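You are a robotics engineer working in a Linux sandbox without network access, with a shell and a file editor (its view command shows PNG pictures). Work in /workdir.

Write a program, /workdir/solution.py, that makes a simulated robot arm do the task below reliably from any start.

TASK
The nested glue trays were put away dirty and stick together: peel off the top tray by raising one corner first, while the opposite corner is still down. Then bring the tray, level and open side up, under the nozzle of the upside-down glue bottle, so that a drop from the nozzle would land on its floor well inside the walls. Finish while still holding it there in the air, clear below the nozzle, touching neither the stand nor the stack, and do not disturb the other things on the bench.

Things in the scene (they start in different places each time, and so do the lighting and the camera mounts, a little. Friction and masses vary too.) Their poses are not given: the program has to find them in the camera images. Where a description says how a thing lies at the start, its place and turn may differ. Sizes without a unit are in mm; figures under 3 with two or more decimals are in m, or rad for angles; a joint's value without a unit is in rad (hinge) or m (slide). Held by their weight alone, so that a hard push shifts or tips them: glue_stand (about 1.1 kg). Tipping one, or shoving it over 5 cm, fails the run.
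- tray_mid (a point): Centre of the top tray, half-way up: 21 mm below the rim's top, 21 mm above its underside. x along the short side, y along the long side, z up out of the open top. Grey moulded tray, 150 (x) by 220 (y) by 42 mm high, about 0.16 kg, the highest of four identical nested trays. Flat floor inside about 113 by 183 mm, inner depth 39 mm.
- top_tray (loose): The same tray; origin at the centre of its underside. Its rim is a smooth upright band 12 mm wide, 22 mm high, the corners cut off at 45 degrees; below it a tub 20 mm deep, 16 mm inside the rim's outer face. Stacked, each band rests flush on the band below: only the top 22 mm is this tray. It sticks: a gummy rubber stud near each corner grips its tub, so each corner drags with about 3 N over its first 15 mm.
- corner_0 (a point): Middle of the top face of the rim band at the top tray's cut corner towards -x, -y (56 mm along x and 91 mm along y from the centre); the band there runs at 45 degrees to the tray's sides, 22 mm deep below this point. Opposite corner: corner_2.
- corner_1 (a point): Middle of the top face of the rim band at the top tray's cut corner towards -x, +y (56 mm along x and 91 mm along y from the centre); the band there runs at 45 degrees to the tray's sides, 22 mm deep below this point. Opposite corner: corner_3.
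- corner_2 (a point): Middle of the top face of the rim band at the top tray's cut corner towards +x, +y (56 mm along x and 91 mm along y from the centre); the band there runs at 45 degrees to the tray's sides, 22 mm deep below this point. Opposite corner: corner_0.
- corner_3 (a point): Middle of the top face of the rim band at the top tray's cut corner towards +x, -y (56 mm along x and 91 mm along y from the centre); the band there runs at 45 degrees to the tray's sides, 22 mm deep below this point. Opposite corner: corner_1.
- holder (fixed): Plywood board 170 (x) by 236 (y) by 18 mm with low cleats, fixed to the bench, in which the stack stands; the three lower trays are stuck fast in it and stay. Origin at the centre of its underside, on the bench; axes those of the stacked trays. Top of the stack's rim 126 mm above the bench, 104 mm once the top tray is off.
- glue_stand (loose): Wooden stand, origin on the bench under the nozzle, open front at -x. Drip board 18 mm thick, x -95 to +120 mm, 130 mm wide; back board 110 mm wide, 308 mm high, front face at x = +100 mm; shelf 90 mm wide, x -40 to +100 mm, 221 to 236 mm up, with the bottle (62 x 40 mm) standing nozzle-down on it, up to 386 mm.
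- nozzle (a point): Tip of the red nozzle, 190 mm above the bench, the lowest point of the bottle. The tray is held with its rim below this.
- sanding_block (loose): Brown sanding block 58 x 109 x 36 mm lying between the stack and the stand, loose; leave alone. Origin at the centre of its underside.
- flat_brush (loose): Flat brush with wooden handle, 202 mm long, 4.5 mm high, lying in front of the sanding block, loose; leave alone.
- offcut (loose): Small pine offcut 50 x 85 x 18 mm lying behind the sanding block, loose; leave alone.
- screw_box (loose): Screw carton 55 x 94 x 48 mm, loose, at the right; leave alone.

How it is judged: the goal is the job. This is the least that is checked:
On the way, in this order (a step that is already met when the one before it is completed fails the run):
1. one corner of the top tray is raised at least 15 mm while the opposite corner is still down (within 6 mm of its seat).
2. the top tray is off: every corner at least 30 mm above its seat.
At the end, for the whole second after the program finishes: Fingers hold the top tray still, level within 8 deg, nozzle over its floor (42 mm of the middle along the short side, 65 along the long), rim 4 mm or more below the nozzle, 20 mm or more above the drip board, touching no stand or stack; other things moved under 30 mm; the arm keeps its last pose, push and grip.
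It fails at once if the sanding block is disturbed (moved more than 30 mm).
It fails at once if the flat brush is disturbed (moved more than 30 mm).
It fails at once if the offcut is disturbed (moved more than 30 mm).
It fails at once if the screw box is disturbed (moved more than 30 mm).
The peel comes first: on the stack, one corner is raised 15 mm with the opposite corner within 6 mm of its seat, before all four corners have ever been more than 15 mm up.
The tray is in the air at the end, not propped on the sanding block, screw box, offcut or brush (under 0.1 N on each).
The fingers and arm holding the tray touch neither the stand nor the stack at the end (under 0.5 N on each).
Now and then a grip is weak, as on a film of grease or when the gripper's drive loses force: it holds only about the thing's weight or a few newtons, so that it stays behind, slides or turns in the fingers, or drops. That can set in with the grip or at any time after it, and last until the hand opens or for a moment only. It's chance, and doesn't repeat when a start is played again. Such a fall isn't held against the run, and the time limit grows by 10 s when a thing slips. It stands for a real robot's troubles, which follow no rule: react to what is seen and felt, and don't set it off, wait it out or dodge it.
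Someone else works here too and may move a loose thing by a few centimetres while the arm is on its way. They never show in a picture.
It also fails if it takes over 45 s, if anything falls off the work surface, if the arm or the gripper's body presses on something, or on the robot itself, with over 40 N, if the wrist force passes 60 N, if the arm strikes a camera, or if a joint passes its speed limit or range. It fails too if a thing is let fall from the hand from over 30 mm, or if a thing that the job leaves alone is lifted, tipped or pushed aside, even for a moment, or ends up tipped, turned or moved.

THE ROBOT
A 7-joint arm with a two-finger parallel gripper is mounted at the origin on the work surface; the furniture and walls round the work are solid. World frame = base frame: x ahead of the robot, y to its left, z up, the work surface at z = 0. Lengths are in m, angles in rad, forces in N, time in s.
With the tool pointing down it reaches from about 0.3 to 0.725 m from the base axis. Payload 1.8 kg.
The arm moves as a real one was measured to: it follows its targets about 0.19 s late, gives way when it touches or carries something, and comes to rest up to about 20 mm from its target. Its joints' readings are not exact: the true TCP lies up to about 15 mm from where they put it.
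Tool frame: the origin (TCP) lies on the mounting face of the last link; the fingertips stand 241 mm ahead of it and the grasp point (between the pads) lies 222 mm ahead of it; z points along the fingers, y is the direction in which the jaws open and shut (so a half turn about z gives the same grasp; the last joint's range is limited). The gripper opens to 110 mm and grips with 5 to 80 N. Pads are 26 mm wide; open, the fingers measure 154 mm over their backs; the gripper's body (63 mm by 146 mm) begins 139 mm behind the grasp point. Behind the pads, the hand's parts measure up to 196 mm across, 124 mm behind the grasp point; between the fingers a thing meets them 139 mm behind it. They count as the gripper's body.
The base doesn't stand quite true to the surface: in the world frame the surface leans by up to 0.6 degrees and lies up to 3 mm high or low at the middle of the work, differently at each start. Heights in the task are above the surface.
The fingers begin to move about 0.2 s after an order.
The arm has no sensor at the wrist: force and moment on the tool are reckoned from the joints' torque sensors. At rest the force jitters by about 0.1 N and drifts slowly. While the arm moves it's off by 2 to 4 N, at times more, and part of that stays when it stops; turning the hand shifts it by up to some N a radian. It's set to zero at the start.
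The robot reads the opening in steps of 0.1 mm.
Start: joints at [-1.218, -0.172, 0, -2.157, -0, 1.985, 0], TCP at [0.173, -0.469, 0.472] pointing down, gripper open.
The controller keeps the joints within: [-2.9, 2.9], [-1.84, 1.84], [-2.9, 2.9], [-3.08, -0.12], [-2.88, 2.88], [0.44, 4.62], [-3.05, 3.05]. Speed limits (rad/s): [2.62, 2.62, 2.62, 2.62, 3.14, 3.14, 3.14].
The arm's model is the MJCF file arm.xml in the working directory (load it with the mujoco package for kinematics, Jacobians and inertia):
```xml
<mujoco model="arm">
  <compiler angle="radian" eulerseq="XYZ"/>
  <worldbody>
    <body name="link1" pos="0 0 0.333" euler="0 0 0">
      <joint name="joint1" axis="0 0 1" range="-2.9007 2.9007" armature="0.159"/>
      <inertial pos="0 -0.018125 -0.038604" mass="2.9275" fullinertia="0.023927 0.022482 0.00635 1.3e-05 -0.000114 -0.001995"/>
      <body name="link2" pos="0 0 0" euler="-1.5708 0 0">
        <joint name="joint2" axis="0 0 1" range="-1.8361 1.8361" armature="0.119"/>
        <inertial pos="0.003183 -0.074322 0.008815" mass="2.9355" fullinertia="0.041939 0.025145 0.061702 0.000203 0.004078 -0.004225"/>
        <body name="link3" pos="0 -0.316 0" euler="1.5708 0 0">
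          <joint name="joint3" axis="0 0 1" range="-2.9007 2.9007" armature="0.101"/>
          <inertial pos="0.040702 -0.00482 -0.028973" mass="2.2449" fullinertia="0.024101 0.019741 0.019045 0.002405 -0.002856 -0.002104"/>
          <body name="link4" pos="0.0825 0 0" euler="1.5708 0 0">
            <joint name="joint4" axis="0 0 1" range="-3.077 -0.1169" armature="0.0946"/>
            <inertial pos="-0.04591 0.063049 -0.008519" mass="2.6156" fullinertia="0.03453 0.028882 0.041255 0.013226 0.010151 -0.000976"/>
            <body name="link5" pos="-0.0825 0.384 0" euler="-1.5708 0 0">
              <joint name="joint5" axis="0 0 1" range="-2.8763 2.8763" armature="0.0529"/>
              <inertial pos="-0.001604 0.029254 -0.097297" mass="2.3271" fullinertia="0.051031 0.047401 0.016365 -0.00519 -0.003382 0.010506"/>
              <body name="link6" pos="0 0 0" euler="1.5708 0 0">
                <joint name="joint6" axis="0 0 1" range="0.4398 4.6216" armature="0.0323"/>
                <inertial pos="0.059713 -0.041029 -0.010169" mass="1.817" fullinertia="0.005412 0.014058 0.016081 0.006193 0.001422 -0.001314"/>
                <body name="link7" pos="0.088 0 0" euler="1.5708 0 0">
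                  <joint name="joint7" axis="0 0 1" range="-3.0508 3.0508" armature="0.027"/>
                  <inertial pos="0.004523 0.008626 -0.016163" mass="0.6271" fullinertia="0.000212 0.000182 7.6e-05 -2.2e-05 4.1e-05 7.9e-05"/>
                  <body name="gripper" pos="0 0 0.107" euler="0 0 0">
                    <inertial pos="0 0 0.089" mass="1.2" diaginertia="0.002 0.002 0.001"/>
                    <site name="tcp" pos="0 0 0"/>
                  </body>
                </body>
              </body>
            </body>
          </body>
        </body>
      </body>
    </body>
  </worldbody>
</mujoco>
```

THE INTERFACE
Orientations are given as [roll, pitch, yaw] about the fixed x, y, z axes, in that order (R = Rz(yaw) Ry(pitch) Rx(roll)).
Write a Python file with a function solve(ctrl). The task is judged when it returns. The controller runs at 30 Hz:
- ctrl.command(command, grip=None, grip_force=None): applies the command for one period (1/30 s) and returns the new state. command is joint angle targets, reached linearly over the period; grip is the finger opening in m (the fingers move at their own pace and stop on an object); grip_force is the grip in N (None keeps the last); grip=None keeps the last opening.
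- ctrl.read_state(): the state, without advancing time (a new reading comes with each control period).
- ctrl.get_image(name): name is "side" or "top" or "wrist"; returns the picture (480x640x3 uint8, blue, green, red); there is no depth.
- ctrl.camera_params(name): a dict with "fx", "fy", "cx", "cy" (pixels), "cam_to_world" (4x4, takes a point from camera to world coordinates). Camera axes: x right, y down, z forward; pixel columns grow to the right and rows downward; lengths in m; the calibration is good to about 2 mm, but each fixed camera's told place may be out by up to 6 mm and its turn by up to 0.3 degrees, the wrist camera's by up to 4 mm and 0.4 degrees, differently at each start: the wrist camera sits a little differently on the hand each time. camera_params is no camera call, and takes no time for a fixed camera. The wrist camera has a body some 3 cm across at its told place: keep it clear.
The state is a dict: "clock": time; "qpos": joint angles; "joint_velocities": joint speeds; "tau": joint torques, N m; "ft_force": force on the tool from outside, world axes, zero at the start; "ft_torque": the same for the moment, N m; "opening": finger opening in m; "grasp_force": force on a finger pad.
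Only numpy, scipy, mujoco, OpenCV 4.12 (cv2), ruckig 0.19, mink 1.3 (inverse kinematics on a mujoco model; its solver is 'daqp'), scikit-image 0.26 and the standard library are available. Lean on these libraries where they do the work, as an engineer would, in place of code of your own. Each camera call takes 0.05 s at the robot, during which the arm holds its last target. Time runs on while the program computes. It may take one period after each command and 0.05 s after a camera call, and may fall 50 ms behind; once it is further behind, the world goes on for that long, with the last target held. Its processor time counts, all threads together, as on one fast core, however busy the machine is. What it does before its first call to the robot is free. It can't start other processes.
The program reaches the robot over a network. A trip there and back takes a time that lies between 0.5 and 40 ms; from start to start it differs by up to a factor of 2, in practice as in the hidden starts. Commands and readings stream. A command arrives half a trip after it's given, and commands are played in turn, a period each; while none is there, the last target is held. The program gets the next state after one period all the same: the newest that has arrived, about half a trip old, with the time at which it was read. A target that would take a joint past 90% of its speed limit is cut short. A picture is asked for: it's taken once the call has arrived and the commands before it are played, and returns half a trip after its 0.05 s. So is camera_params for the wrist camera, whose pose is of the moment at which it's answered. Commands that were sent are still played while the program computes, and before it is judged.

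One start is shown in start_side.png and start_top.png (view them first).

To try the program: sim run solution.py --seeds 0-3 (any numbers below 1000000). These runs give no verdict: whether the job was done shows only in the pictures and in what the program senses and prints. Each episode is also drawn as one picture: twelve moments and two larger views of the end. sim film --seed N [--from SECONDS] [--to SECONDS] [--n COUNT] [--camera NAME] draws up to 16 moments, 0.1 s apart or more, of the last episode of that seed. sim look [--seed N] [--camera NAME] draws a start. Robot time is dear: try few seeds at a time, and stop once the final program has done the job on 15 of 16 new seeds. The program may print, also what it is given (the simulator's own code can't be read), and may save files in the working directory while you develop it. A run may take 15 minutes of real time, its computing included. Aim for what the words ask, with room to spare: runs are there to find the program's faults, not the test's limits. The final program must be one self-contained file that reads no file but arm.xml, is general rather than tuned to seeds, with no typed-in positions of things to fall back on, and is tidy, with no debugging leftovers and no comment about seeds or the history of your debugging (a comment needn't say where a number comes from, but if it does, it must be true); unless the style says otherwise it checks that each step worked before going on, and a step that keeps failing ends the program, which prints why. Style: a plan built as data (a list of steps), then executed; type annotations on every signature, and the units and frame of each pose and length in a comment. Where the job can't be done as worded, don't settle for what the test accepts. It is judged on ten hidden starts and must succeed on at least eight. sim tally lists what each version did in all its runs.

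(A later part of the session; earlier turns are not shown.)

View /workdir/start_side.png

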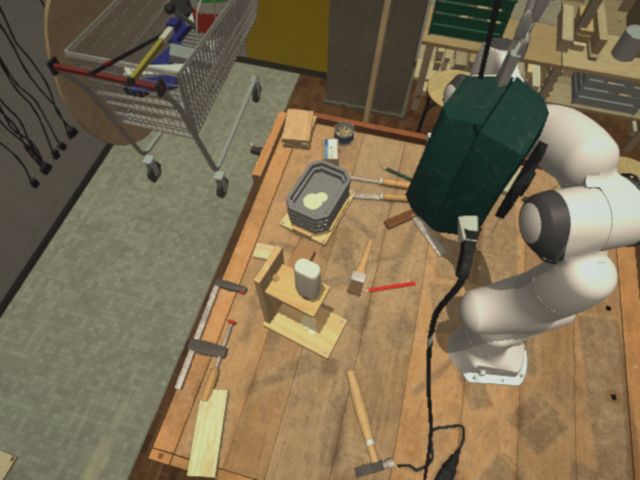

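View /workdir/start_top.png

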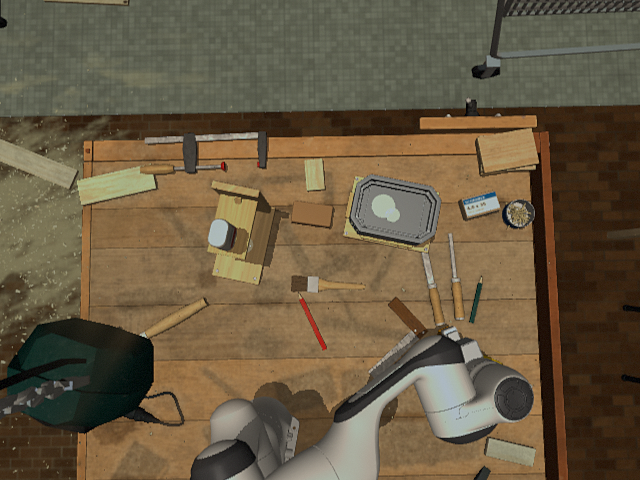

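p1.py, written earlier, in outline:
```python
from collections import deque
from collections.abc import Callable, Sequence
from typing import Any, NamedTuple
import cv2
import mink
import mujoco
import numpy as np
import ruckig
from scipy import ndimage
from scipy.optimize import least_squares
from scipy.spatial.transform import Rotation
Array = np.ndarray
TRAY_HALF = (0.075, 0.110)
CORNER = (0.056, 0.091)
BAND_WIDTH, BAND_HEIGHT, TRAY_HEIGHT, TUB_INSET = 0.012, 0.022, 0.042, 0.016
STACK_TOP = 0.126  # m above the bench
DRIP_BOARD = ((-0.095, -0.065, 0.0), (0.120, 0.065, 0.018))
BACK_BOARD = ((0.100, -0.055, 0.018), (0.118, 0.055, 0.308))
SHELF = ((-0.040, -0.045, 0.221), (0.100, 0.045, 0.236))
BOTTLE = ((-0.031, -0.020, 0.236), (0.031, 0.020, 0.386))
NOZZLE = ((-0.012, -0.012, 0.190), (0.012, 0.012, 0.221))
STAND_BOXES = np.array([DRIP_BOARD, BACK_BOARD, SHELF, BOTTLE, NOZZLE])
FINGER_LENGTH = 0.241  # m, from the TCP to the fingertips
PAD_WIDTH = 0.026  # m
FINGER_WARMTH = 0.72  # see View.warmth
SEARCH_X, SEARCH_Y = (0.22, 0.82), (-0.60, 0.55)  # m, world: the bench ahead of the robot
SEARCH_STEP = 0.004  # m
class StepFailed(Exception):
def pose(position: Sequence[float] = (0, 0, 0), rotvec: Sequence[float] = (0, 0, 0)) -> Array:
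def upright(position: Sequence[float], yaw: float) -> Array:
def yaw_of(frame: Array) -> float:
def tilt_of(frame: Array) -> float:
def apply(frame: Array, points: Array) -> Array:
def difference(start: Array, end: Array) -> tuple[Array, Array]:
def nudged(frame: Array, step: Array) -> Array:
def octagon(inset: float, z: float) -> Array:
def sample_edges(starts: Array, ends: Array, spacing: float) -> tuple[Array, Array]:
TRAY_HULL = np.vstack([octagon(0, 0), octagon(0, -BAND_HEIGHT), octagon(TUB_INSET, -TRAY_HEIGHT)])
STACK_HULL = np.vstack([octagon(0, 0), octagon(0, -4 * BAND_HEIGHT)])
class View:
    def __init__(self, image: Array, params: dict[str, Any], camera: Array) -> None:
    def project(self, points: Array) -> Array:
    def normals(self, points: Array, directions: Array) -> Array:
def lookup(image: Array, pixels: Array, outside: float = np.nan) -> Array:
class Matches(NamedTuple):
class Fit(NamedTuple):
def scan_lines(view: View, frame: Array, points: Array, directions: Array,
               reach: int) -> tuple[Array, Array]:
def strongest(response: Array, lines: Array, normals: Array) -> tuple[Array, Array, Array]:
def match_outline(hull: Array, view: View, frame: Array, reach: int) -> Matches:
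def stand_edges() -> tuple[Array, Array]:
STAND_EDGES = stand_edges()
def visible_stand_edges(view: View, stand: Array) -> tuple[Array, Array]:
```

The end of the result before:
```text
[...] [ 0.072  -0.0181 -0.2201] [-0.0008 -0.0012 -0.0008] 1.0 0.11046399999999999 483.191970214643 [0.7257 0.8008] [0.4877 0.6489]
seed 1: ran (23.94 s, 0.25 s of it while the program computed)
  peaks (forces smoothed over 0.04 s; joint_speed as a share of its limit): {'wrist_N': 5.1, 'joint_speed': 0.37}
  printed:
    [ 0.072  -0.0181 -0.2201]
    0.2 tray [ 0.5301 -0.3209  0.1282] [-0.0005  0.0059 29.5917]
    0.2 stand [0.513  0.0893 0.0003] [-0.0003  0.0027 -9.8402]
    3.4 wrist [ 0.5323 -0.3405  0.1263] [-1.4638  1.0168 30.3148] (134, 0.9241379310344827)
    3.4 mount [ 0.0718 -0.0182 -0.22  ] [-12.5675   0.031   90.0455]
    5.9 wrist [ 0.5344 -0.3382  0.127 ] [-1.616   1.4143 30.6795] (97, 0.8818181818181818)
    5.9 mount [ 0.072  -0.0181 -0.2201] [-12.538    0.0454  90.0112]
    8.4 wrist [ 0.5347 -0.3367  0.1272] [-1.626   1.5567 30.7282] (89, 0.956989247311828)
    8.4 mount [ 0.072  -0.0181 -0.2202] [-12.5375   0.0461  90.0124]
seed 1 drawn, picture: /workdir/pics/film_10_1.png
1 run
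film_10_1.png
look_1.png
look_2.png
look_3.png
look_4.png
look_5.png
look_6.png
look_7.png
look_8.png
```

```bash
cd /workdir; cat > v.py <<'E'
import pickle,sys,cv2,numpy as np
from p1 import *
np.set_printoptions(precision=1,suppress=True,linewidth=200,floatmode='fixed')
d=pickle.load(open(sys.argv[1],'rb'))
I=[i[1] for i in d['ims']][3:]
while len(I)%4:I.append(I[0]*0)
cv2.imwrite('m.png',cv2.resize(np.vstack([np.hstack(I[k:k+4]) for k in range(0,len(I),4)]),None,fx=.75,fy=.75,interpolation=cv2.INTER_AREA))
for s,t,h,trim,q in d['tr'][::6]:
    a,b=difference(t,h);print('%.1f'%s['clock'],t[:3,3]*1e3,a*1e3,np.degrees(b),trim*1e3,s['ft_force'],'%.1f %.0f'%(s['opening']*1e3,s['grasp_force']))
E
python v.py data/r1.pkl
```

View /workdir/m.png

View /workdir/pics/film_10_1.png

```text
0.6 [ 171.7 -466.2  226.9] [-0.0 -0.0 -0.0] [-0.0  0.0 -0.0] [-0.0 -0.0  0.0 -0.0  0.0  0.0 -0.0] [-0.1  0.1  0.0] 110.5 0
0.8 [ 180.5 -465.2  227.0] [-9.4  0.7 -2.4] [ 0.3  0.1 -1.4] [ 0.0 -0.0 -0.0  0.3 -0.0  0.0 -0.0] [-0.7  0.1 -0.4] 103.7 0
0.9 [ 220.3 -460.9  227.6] [-43.8  -0.7  -5.2] [ 0.5  0.3 -6.6] [ 1.4  0.0 -0.1  2.5  0.0 -0.1 -0.7] [-3.3  1.7  0.3] 43.8 0
1.1 [ 286.2 -453.8  228.6] [-74.2   1.0  -5.9] [  0.5   0.4 -11.1] [ 7.5  4.6 -0.4 10.9  0.1 -0.7 -4.0] [-2.0  1.1 -1.3] 40.1 0
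1.4 [ 355.8 -446.2  229.7] [-74.8   2.6  -2.8] [ -0.1  -0.0 -11.7] [ 16.1  16.9  -1.6  27.4   0.2  -3.6 -11.0] [-0.8  0.8 -0.1] 40.1 0
1.6 [ 425.3 -438.7  230.7] [-66.3   3.0  -2.0] [ -0.7  -0.7 -11.0] [ 21.5  33.4  -4.2  48.7   0.3 -11.5 -21.5] [1.0 3.1 0.1] 39.9 0
1.8 [ 488.1 -431.9  231.7] [-56.9   4.9  -3.8] [-0.5 -0.7 -9.3] [ 23.6  49.6  -7.0  72.2   0.3 -24.3 -31.8] [-0.1  2.0 -0.4] 39.9 0
1.9 [ 521.2 -428.3  232.2] [-26.9   9.1  -6.2] [-0.1 -0.4 -4.4] [ 24.2  64.1  -9.9  96.2   0.3 -37.6 -40.1] [1.9 3.8 0.6] 39.9 0
2.1 [ 526.3 -427.7  232.2] [  6.1  11.2 -10.2] [ 0.3 -0.0  0.5] [ 22.2  70.7 -12.7 100.0   0.3 -47.7 -44.6] [ 1.2  4.1 -0.4] 39.9 0
2.4 [ 526.3 -427.7  232.2] [ 12.0   6.4 -14.7] [0.7 0.7 2.0] [ 16.9  61.0 -16.3  95.4   0.2 -50.7 -42.4] [ 2.3  5.5 -0.9] 39.9 0
2.5 [ 526.3 -427.7  232.2] [  8.0  -1.1 -11.3] [0.5 0.9 1.7] [ 11.5  41.1 -16.0  77.7   0.1 -45.5 -34.3] [ 1.3  5.4 -1.1] 39.9 0
2.8 [ 526.3 -427.7  232.2] [ 7.4 -5.0 -7.0] [0.2 0.7 1.4] [  6.4  20.7 -12.1  54.8   0.0 -37.1 -25.3] [ 1.4  5.4 -2.4] 39.9 0
3.0 [ 526.3 -427.7  232.2] [ 6.8 -6.7 -2.4] [-0.0  0.4  1.2] [  2.2   1.9  -7.7  30.9  -0.0 -28.5 -16.2] [ 0.2  4.8 -1.6] 39.9 0
3.1 [ 526.3 -427.7  232.2] [ 5.2 -7.0  1.6] [-0.2  0.2  1.1] [ -1.2 -13.8  -3.4   7.4  -0.1 -19.7  -7.2] [ 1.9  5.0 -1.0] 39.9 0
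3.4 [ 526.3 -427.7  232.2] [ 1.1 -4.4  2.3] [-0.0  0.4  0.9] [ -3.9 -24.9   1.0 -11.7  -0.2 -10.9   1.5] [ 1.7  3.6 -0.3] 39.9 0
3.6 [ 526.4 -428.3  229.9] [-3.9  0.2  3.7] [0.3 0.7 0.4] [ -5.9 -28.0   4.2 -18.3  -0.2  -4.3   5.6] [ 3.3  3.9 -0.5] 39.9 0
3.9 [ 527.0 -431.7  215.6] [-5.8  4.8 15.8] [0.7 0.8 0.2] [ -7.9 -29.2   7.5 -22.4  -0.4   2.8   8.6] [ 2.4  5.1 -0.5] 39.9 0
4.0 [ 528.1 -437.9  189.7] [-5.2  9.5 30.4] [ 1.0  0.4 -0.1] [ -9.9 -28.5  10.5 -26.1  -1.3  11.5  10.6] [1.0 4.7 1.2] 39.9 0
4.2 [ 529.2 -444.1  164.1] [-5.0 12.2 32.4] [ 1.2 -0.1 -0.5] [-11.7 -23.7  12.9 -27.1  -4.4  20.3  11.6] [1.0 4.1 1.4] 39.9 0
4.5 [ 529.8 -447.3  150.6] [-4.6  9.4 15.8] [ 0.9 -0.1 -0.5] [-12.9 -16.4  14.7 -23.9  -8.8  26.4  11.8] [ 1.5  2.5 -0.1] 39.9 0
4.7 [ 529.9 -447.8  148.6] [-3.5  5.3 -2.4] [ 0.6  0.1 -0.3] [-13.6 -11.4  15.8 -18.1 -12.3  27.8  11.6] [1.0 3.3 0.9] 39.9 0
4.8 [ 529.9 -447.8  148.6] [-2.2  3.3 -5.7] [ 0.3  0.0 -0.2] [-14.1  -9.2  16.6 -10.0 -15.2  24.5  11.1] [1.5 4.5 2.4] 39.9 0
5.0 [ 529.9 -447.8  148.6] [-1.6  2.5 -5.4] [ 0.1 -0.0 -0.1] [-14.3  -7.6  16.9  -1.9 -16.8  19.1  10.7] [1.2 4.4 1.4] 39.9 0
5.2 [ 529.9 -447.8  148.6] [-0.8  1.4 -3.9] [-0.0 -0.1 -0.0] [-14.5  -6.0  17.0   5.6 -17.5  13.2  10.2] [1.3 5.5 1.2] 39.9 0
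5.5 [ 529.9 -447.8  148.6] [ 0.5 -0.2 -1.7] [-0.2 -0.3 -0.0] [-14.6  -4.4  16.9  11.6 -17.6   7.4   9.7] [0.8 4.3 1.0] 39.9 0
5.7 [ 529.9 -447.8  148.6] [ 1.5 -1.1 -0.2] [-0.3 -0.4 -0.0] [-14.6  -2.8  16.9  15.9 -17.6   1.6   9.3] [0.2 4.6 0.2] 39.9 0
5.8 [ 529.9 -447.8  148.6] [ 1.8 -1.5  0.4] [-0.4 -0.5 -0.0] [-14.5  -1.2  16.8  19.3 -17.5  -4.2   8.8] [0.3 4.2 0.6] 40.1 0
6.2 [ 529.9 -447.7  147.7] [ 1.8 -1.6  1.4] [-0.4 -0.5 -0.0] [-14.5   0.0  16.8  21.6 -17.4  -8.6   8.5] [-0.0  4.4  0.5] 40.1 0
6.3 [ 530.4 -447.3  141.8] [ 1.4 -1.9  7.3] [-0.3 -0.5 -0.1] [-14.4   1.3  16.7  23.8 -17.3 -12.7   8.1] [-0.3  4.3  0.4] 40.1 0
6.5 [ 531.3 -446.6  131.3] [ 0.3 -1.9 15.4] [-0.1 -0.4 -0.1] [-14.1   3.2  16.5  24.5 -17.3 -14.6   8.0] [1.8 4.5 1.5] 40.1 0
6.8 [ 532.1 -445.9  121.0] [-2.1 -0.3 15.8] [ 0.4  0.2 -0.1] [-13.2   5.1  15.8  21.9 -17.5 -10.8   8.5] [1.8 3.4 1.6] 39.9 0
7.0 [ 532.5 -445.6  115.7] [-2.5  0.4  8.0] [0.7 0.5 0.1] [-11.5   4.9  14.5  15.8 -17.8  -1.3   9.8] [2.7 4.7 1.8] 39.9 0
7.2 [ 532.6 -445.5  115.0] [-1.4  0.0 -0.2] [0.6 0.5 0.2] [ -9.2   2.4  12.7   9.1 -18.0   7.3  11.6] [1.8 3.2 1.1] 39.9 0
7.3 [ 532.6 -445.5  115.0] [-0.4 -0.6 -1.9] [0.5 0.3 0.2] [ -6.0  -2.3   9.9   1.9 -18.1  14.5  14.3] [0.8 3.1 1.4] 39.9 0
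7.5 [ 532.6 -445.5  115.0] [ 0.9 -1.6 -1.9] [0.3 0.1 0.2] [ -2.8  -7.1   7.2  -4.4 -18.2  18.8  16.9] [-0.2  3.7  1.1] 39.9 0
7.8 [ 532.6 -445.5  115.0] [ 1.7 -1.8 -2.2] [ 0.2 -0.0  0.1] [  0.3 -11.9   4.5 -10.2 -18.3  21.0  19.0] [0.7 3.5 1.5] 39.9 0
8.0 [ 532.6 -445.5  115.0] [ 2.4 -1.2 -2.6] [ 0.1 -0.1  0.1] [  3.0 -16.6   1.7 -15.4 -18.1  21.8  20.1] [1.0 2.8 1.5] 40.1 0
8.2 [ 532.6 -445.5  115.0] [ 2.8 -0.8 -2.8] [ 0.1 -0.1  0.1] [  5.2 -21.4  -1.0 -20.2 -17.8  22.1  20.3] [1.2 3.0 2.0] 40.1 0
8.3 [ 532.6 -445.5  115.0] [ 2.6 -0.4 -2.5] [ 0.1 -0.1  0.0] [  7.1 -26.0  -3.8 -24.6 -17.4  22.2  20.0] [1.2 2.4 1.7] 40.1 0
8.7 [ 532.6 -445.5  115.0] [ 1.8  0.2 -0.9] [ 0.1 -0.1  0.0] [  7.1 -26.0  -3.8 -24.6 -17.4  22.2  20.0] [1.2 2.9 1.0] 40.1 0
8.8 [ 532.6 -445.5  115.0] [ 1.6  0.3 -0.8] [ 0.1 -0.1  0.0] [  7.1 -26.0  -3.8 -24.6 -17.4  22.2  20.0] [1.3 3.1 1.2] 9.6 60
9.1 [ 532.6 -445.5  115.0] [ 1.6  0.3 -0.8] [ 0.1 -0.1  0.0] [  7.1 -26.0  -3.8 -24.6 -17.4  22.2  20.0] [1.2 3.0 1.2] 9.6 60
9.2 [ 532.6 -445.5  115.0] [ 1.6  0.3 -0.8] [ 0.1 -0.1  0.0] [  7.1 -26.0  -3.8 -24.6 -17.4  22.2  20.0] [1.3 3.0 1.2] 9.6 60
9.4 [ 532.6 -445.5  115.0] [ 1.6  0.3 -0.8] [ 0.1 -0.1  0.0] [  7.1 -26.0  -3.8 -24.6 -17.4  22.2  20.0] [1.2 3.0 1.3] 9.6 60
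9.7 [ 532.6 -445.5  115.0] [ 1.6  0.3 -0.8] [ 0.1 -0.1  0.0] [  7.1 -26.0  -3.8 -24.6 -17.4  22.2  20.0] [1.3 3.0 1.2] 9.6 60
9.9 [ 532.6 -445.5  115.5] [ 1.6  0.3 -1.4] [ 0.2 -0.1  0.0] [  8.6 -27.1  -5.8 -25.8 -17.0  22.1  19.6] [1.1 3.0 1.2] 9.6 60
10.1 [ 532.7 -445.2  119.0] [ 1.5  0.0 -4.7] [ 1.0 -0.3  0.0] [ 10.1 -28.4  -7.9 -27.0 -16.8  22.1  19.4] [1.5 2.7 0.5] 9.6 60
10.3 [ 532.8 -444.7  124.5] [ 1.6 -0.5 -9.7] [ 1.7 -0.4  0.0] [ 12.0 -30.8  -9.9 -28.8 -17.5  21.9  20.0] [ 2.0  1.6 -2.2] 9.6 60
10.5 [ 532.9 -444.2  128.7] [  1.7  -0.8 -11.6] [ 1.6 -0.3  0.0] [ 14.5 -35.6 -12.0 -31.5 -19.6  21.0  21.7] [ 2.7  2.6 -3.2] 9.6 61
10.7 [ 532.9 -444.1  129.8] [ 1.6 -0.3 -7.4] [ 0.6 -0.1 -0.0] [ 17.0 -40.9 -14.0 -34.2 -21.7  19.9  23.3] [ 3.6  1.1 -6.4] 9.6 60
10.9 [ 532.9 -444.1  129.9] [ 1.7  0.1 -3.8] [ 0.0 -0.1 -0.1] [ 18.7 -44.9 -15.8 -35.3 -22.5  17.5  23.2] [ 4.2  1.8 -6.6] 9.6 60
11.1 [ 532.9 -444.1  129.9] [ 1.6  0.5 -1.0] [-0.2 -0.2 -0.1] [ 19.3 -46.3 -17.0 -34.5 -22.0  14.4  21.8] [ 4.2  3.3 -6.4] 9.6 60
11.3 [ 532.9 -444.1  129.9] [1.3 0.7 1.1] [-0.3 -0.2 -0.1] [ 19.0 -45.3 -17.8 -32.3 -21.0  11.2  19.7] [ 3.3  3.2 -4.4] 9.6 60
11.7 [ 532.9 -444.0  130.0] [0.8 0.7 1.7] [-0.3 -0.3 -0.1] [ 18.4 -42.9 -18.0 -29.5 -20.0   8.6  17.6] [ 4.1  3.1 -4.4] 9.6 60
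11.9 [ 533.0 -443.7  132.3] [ 0.8  0.4 -0.6] [ 0.3 -0.4 -0.1] [ 17.8 -40.6 -18.1 -26.8 -19.1   6.3  15.7] [ 4.1  3.2 -4.4] 9.6 60
12.1 [ 533.2 -443.0  137.1] [ 0.5 -0.4 -4.8] [ 1.2 -0.5 -0.1] [ 17.7 -39.3 -18.2 -24.9 -19.3   4.3  14.8] [ 3.7  2.6 -4.3] 9.6 60
12.3 [ 533.4 -442.3  141.3] [ 0.5 -0.6 -5.2] [ 1.2 -0.4 -0.1] [ 18.3 -40.0 -18.3 -25.0 -21.0   3.5  15.4] [ 2.3  3.5 -3.6] 9.6 60
12.5 [ 533.4 -442.0  142.5] [ 1.4  0.4 -0.2] [ 0.4 -0.2 -0.0] [ 18.8 -41.3 -18.4 -26.4 -23.1   3.9  16.3] [ 2.1  4.0 -2.1] 9.6 60
12.7 [ 533.4 -442.0  142.5] [0.9 0.7 3.7] [-0.3 -0.0 -0.0] [ 18.1 -40.8 -18.5 -27.5 -23.0   4.9  15.6] [ 2.3  5.3 -1.0] 9.6 60
12.9 [ 533.4 -442.0  142.5] [0.3 0.6 3.9] [-0.3  0.0 -0.1] [ 16.7 -38.3 -18.5 -27.3 -20.9   6.2  13.1] [ 2.9  5.2 -0.9] 9.6 60
13.1 [ 533.4 -442.0  142.5] [-0.0  0.5  3.7] [-0.3  0.0 -0.1] [ 15.4 -35.6 -18.3 -26.7 -18.7   7.4  10.3] [ 3.5  5.0 -0.4] 9.6 60
13.4 [ 533.4 -442.0  142.7] [-0.3  0.4  3.3] [-0.4  0.1 -0.1] [ 14.2 -33.4 -18.0 -26.0 -16.9   8.5   8.0] [3.8 5.2 0.1] 9.6 60
13.6 [ 533.3 -442.4  146.0] [-0.4  0.6  0.0] [-1.1  0.3 -0.2] [ 13.2 -31.3 -17.7 -25.3 -15.2   9.3   5.8] [ 3.6  5.5 -0.1] 9.6 60
13.8 [ 533.1 -443.3  154.0] [-0.7  1.0 -8.0] [-2.8  0.6 -0.3] [ 11.3 -29.1 -17.2 -22.5 -11.1   7.9   1.2] [ 4.0  6.5 -0.9] 9.6 60
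14.0 [ 532.9 -444.3  163.9] [ -3.7   0.9 -15.6] [-3.8  0.9 -0.7] [  6.8 -25.6 -15.4 -12.5  -1.8  -1.0 -10.2] [ 3.0  5.5 -3.6] 9.6 60
14.2 [ 532.7 -445.2  171.7] [ -9.0  -1.5 -11.7] [-3.3  1.0 -0.6] [  1.9 -19.6 -12.3   4.1   9.3 -14.6 -22.3] [ 2.8  5.0 -3.3] 9.6 60
14.4 [ 532.6 -445.5  174.8] [-11.1  -2.3  -0.2] [-1.9  0.5 -0.3] [ -0.9 -10.4  -9.0  21.4  17.9 -25.3 -28.9] [ 0.8  3.9 -4.2] 9.6 60
14.6 [ 532.6 -445.5  175.0] [-8.7 -1.2  6.6] [-0.8  0.1 -0.0] [ -2.6   1.6  -5.4  36.6  22.9 -31.3 -30.5] [ 1.1  4.7 -2.9] 9.6 60
14.8 [ 532.6 -445.5  175.0] [-5.3 -0.9  4.1] [-0.3  0.1  0.1] [ -4.6  12.3  -1.1  47.4  24.7 -33.6 -29.2] [ 1.4  4.8 -1.6] 9.6 60
15.0 [ 532.6 -445.5  175.0] [-2.3 -1.1 -0.2] [-0.1  0.1  0.1] [ -6.5  16.7   2.9  52.0  24.4 -34.2 -26.7] [ 0.7  3.7 -1.3] 9.6 60
15.2 [ 532.6 -445.5  175.0] [ 0.1 -0.9 -1.7] [0.0 0.1 0.3] [ -8.5  16.1   6.1  52.1  23.7 -34.3 -24.3] [ 0.4  3.1 -1.7] 9.6 60
15.7 [ 532.5 -445.4  175.0] [ 1.5 -0.7 -0.4] [-0.0  0.0  0.3] [-10.4  14.0   8.3  49.9  23.0 -33.7 -22.0] [ 0.6  2.7 -2.7] 9.6 60
15.9 [ 529.3 -438.8  174.5] [ 4.8 -7.3  0.1] [-0.0  0.1  1.0] [-11.8  12.1   9.8  47.3  22.4 -32.9 -20.1] [ 0.2  2.8 -2.8] 9.6 60
16.1 [ 517.7 -415.4  172.9] [ 17.0 -28.5   1.0] [0.0 0.1 3.1] [-12.7   7.4  11.1  40.2  21.8 -30.4 -16.4] [ 0.4  0.8 -1.2] 9.6 60
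16.3 [ 500.5 -380.7  170.4] [ 26.2 -45.7  -1.2] [0.8 0.8 4.3] [-10.5 -10.5  10.6  13.7  20.8 -19.3  -6.7] [ 1.8  2.2 -2.3] 9.6 60
16.5 [ 482.9 -344.9  167.9] [ 30.0 -47.3  -0.2] [0.9 1.0 4.3] [ -4.5 -38.8   7.5 -27.0  20.0  -0.5   5.6] [ 3.1  2.3 -2.2] 9.6 60
16.7 [ 465.2 -309.1  165.4] [ 27.1 -39.5   1.7] [0.8 1.1 4.0] [  0.8 -64.4   3.9 -63.6  19.5  17.4  15.4] [ 2.1  2.3 -1.0] 9.6 60
16.9 [ 447.5 -273.3  162.9] [ 18.6 -32.4   0.4] [0.6 1.1 3.6] [  4.6 -80.6   0.2 -86.0  19.5  30.3  21.5] [ 3.3  4.0 -2.2] 9.6 60
17.1 [ 429.8 -237.5  160.3] [ 10.5 -28.8  -3.0] [0.4 1.1 3.2] [  8.4 -87.8  -3.4 -94.0  19.6  37.2  25.2] [ 2.6  1.8 -2.1] 9.6 60
17.3 [ 412.1 -201.7  157.8] [  6.1 -27.5  -5.5] [0.2 1.0 3.0] [ 12.7 -89.5  -7.1 -92.1  19.7  39.1  27.6] [ 1.9  0.8 -1.7] 9.6 60
17.5 [ 394.4 -165.9  155.3] [  5.2 -27.6  -6.5] [0.1 0.8 2.9] [ 17.3 -88.6 -10.7 -85.4  19.8  37.9  29.4] [ 2.6  2.0 -0.9] 9.6 60
17.7 [ 376.8 -130.1  152.8] [  5.8 -28.5  -6.3] [-0.0  0.7  2.8] [ 21.8 -86.9 -14.4 -77.6  19.6  35.3  30.8] [ 1.1  1.2 -2.7] 9.6 60
17.9 [359.1 -94.3 150.3] [  7.8 -29.9  -5.9] [-0.2  0.5  2.8] [ 26.1 -85.5 -17.7 -70.1  19.2  32.0  32.3] [ 2.9  1.5 -1.1] 9.6 60
18.1 [341.4 -58.6 147.7] [ 11.1 -31.4  -5.9] [-0.3 -0.0  2.8] [ 29.9 -84.7 -20.2 -63.1  18.7  26.7  34.3] [ 2.5  0.1 -2.4] 9.6 60
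18.3 [325.9 -27.2 145.5] [ 12.5 -27.9  -6.4] [-0.3 -0.6  2.5] [ 33.2 -84.7 -21.9 -55.9  18.1  17.6  36.8] [ 3.1 -0.1 -2.1] 9.6 60
18.5 [318.2 -11.7 144.4] [  4.0 -11.6  -6.8] [-0.1 -0.7  1.1] [ 35.8 -84.0 -23.0 -48.0  17.5   6.9  39.3] [ 0.4  0.3 -2.7] 9.6 60
18.7 [317.2  -9.7 144.3] [-5.0  3.6 -5.7] [ 0.1 -0.9 -0.2] [ 34.6 -78.0 -23.5 -37.6  16.9  -1.4  37.7] [ 2.5  0.7 -1.9] 9.6 60
18.9 [317.2  -9.7 144.3] [-6.8  5.8 -3.7] [ 0.3 -1.1 -0.7] [ 27.8 -61.0 -22.3 -20.4  16.3  -8.5  28.7] [ 2.6 -0.2 -2.8] 9.6 60
19.1 [317.2  -9.7 144.3] [-6.9  5.4 -3.6] [ 0.4 -1.1 -0.9] [ 20.3 -41.4 -19.1  -2.7  15.7 -14.3  18.3] [ 2.5 -0.7 -3.0] 9.6 60
19.3 [317.2  -9.7 144.3] [-6.2  5.4 -2.1] [ 0.4 -1.1 -0.9] [ 12.7 -21.9 -15.0  14.4  15.1 -19.5   7.9] [ 2.1 -0.4 -2.8] 9.6 60
19.5 [317.2  -9.7 144.3] [-3.8  5.2  0.2] [ 0.4 -0.9 -0.9] [  5.2  -4.2 -11.0  28.1  14.6 -22.7  -2.4] [ 1.8 -0.2 -3.1] 9.6 60
19.9 [318.8  -9.7 144.1] [-2.2  4.0  0.3] [ 0.4 -0.3 -1.0] [  0.5   0.1  -7.9  31.0  14.1 -23.4  -9.9] [-0.1 -0.1 -3.0] 9.6 60
20.1 [328.6 -10.1 143.3] [-10.8   3.5   1.2] [ 0.4 -0.2 -0.8] [ -3.7   3.0  -4.9  33.0  13.7 -23.8 -16.3] [-0.9  0.1 -3.1] 9.6 60
20.3 [346.7 -10.7 141.6] [-24.0   2.8   3.9] [ 0.4  0.1 -0.6] [ -7.1   9.5  -1.9  36.2  13.2 -21.1 -20.7] [-0.8  0.6 -3.1] 9.6 60
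20.5 [366.6 -11.3 139.8] [-28.8   2.0   6.3] [ 0.4  0.2 -0.4] [ -9.6  22.2   1.2  41.6  12.8 -12.4 -23.2] [ 0.4  0.5 -2.4] 9.6 60
20.7 [386.5 -12.0 137.9] [-26.2   1.1   5.4] [ 0.4  0.1 -0.3] [-11.6  36.0   4.2  47.6  12.3  -3.7 -24.3] [-0.1 -0.1 -0.5] 9.6 60
20.9 [406.2 -12.7 136.1] [-22.5   0.5   2.4] [ 0.3  0.3 -0.2] [-13.1  44.8   7.1  52.1  11.8   1.6 -24.5] [-0.2  0.6 -3.6] 9.6 60
21.1 [420.8 -13.2 134.8] [-14.9   0.2  -0.9] [ 0.2  0.4 -0.1] [-14.2  47.7   9.4  54.4  11.3   4.1 -24.3] [ 0.4 -0.4 -1.4] 9.6 60
21.3 [426.0 -13.3 134.3] [-2.5 -0.1 -3.9] [ 0.2  0.6 -0.1] [-14.9  45.1  10.9  53.8  10.8   4.9 -23.9] [ 0.3  2.7 -2.6] 9.6 60
21.5 [426.2 -13.3 134.3] [ 5.5 -0.3 -5.6] [ 0.1  0.8 -0.1] [-15.4  35.1  11.9  47.8  10.2   5.1 -23.4] [-0.4  1.8 -1.2] 9.6 60
21.7 [426.2 -13.3 134.3] [ 7.0 -0.1 -5.1] [ 0.1  0.7 -0.0] [-15.7  18.6  12.7  36.4   9.5   5.4 -22.8] [-0.1  1.6 -1.2] 9.6 60
21.9 [426.2 -13.3 134.3] [ 7.0  0.1 -5.0] [0.1 0.7 0.0] [-15.8   1.8  13.1  24.4   8.8   5.8 -22.2] [ 0.2  1.8 -1.4] 9.6 60
22.1 [426.2 -13.3 134.3] [ 8.0  0.1 -2.9] [0.1 0.5 0.0] [-15.9 -14.2  13.2  12.5   8.1   6.2 -21.6] [ 0.8  1.6 -2.7] 9.6 60
22.3 [426.2 -13.3 134.3] [8.3 0.1 0.0] [0.1 0.1 0.0] [-15.8 -27.4  13.1   0.9   7.4   6.5 -21.0] [ 1.4  1.0 -2.4] 9.6 60
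```

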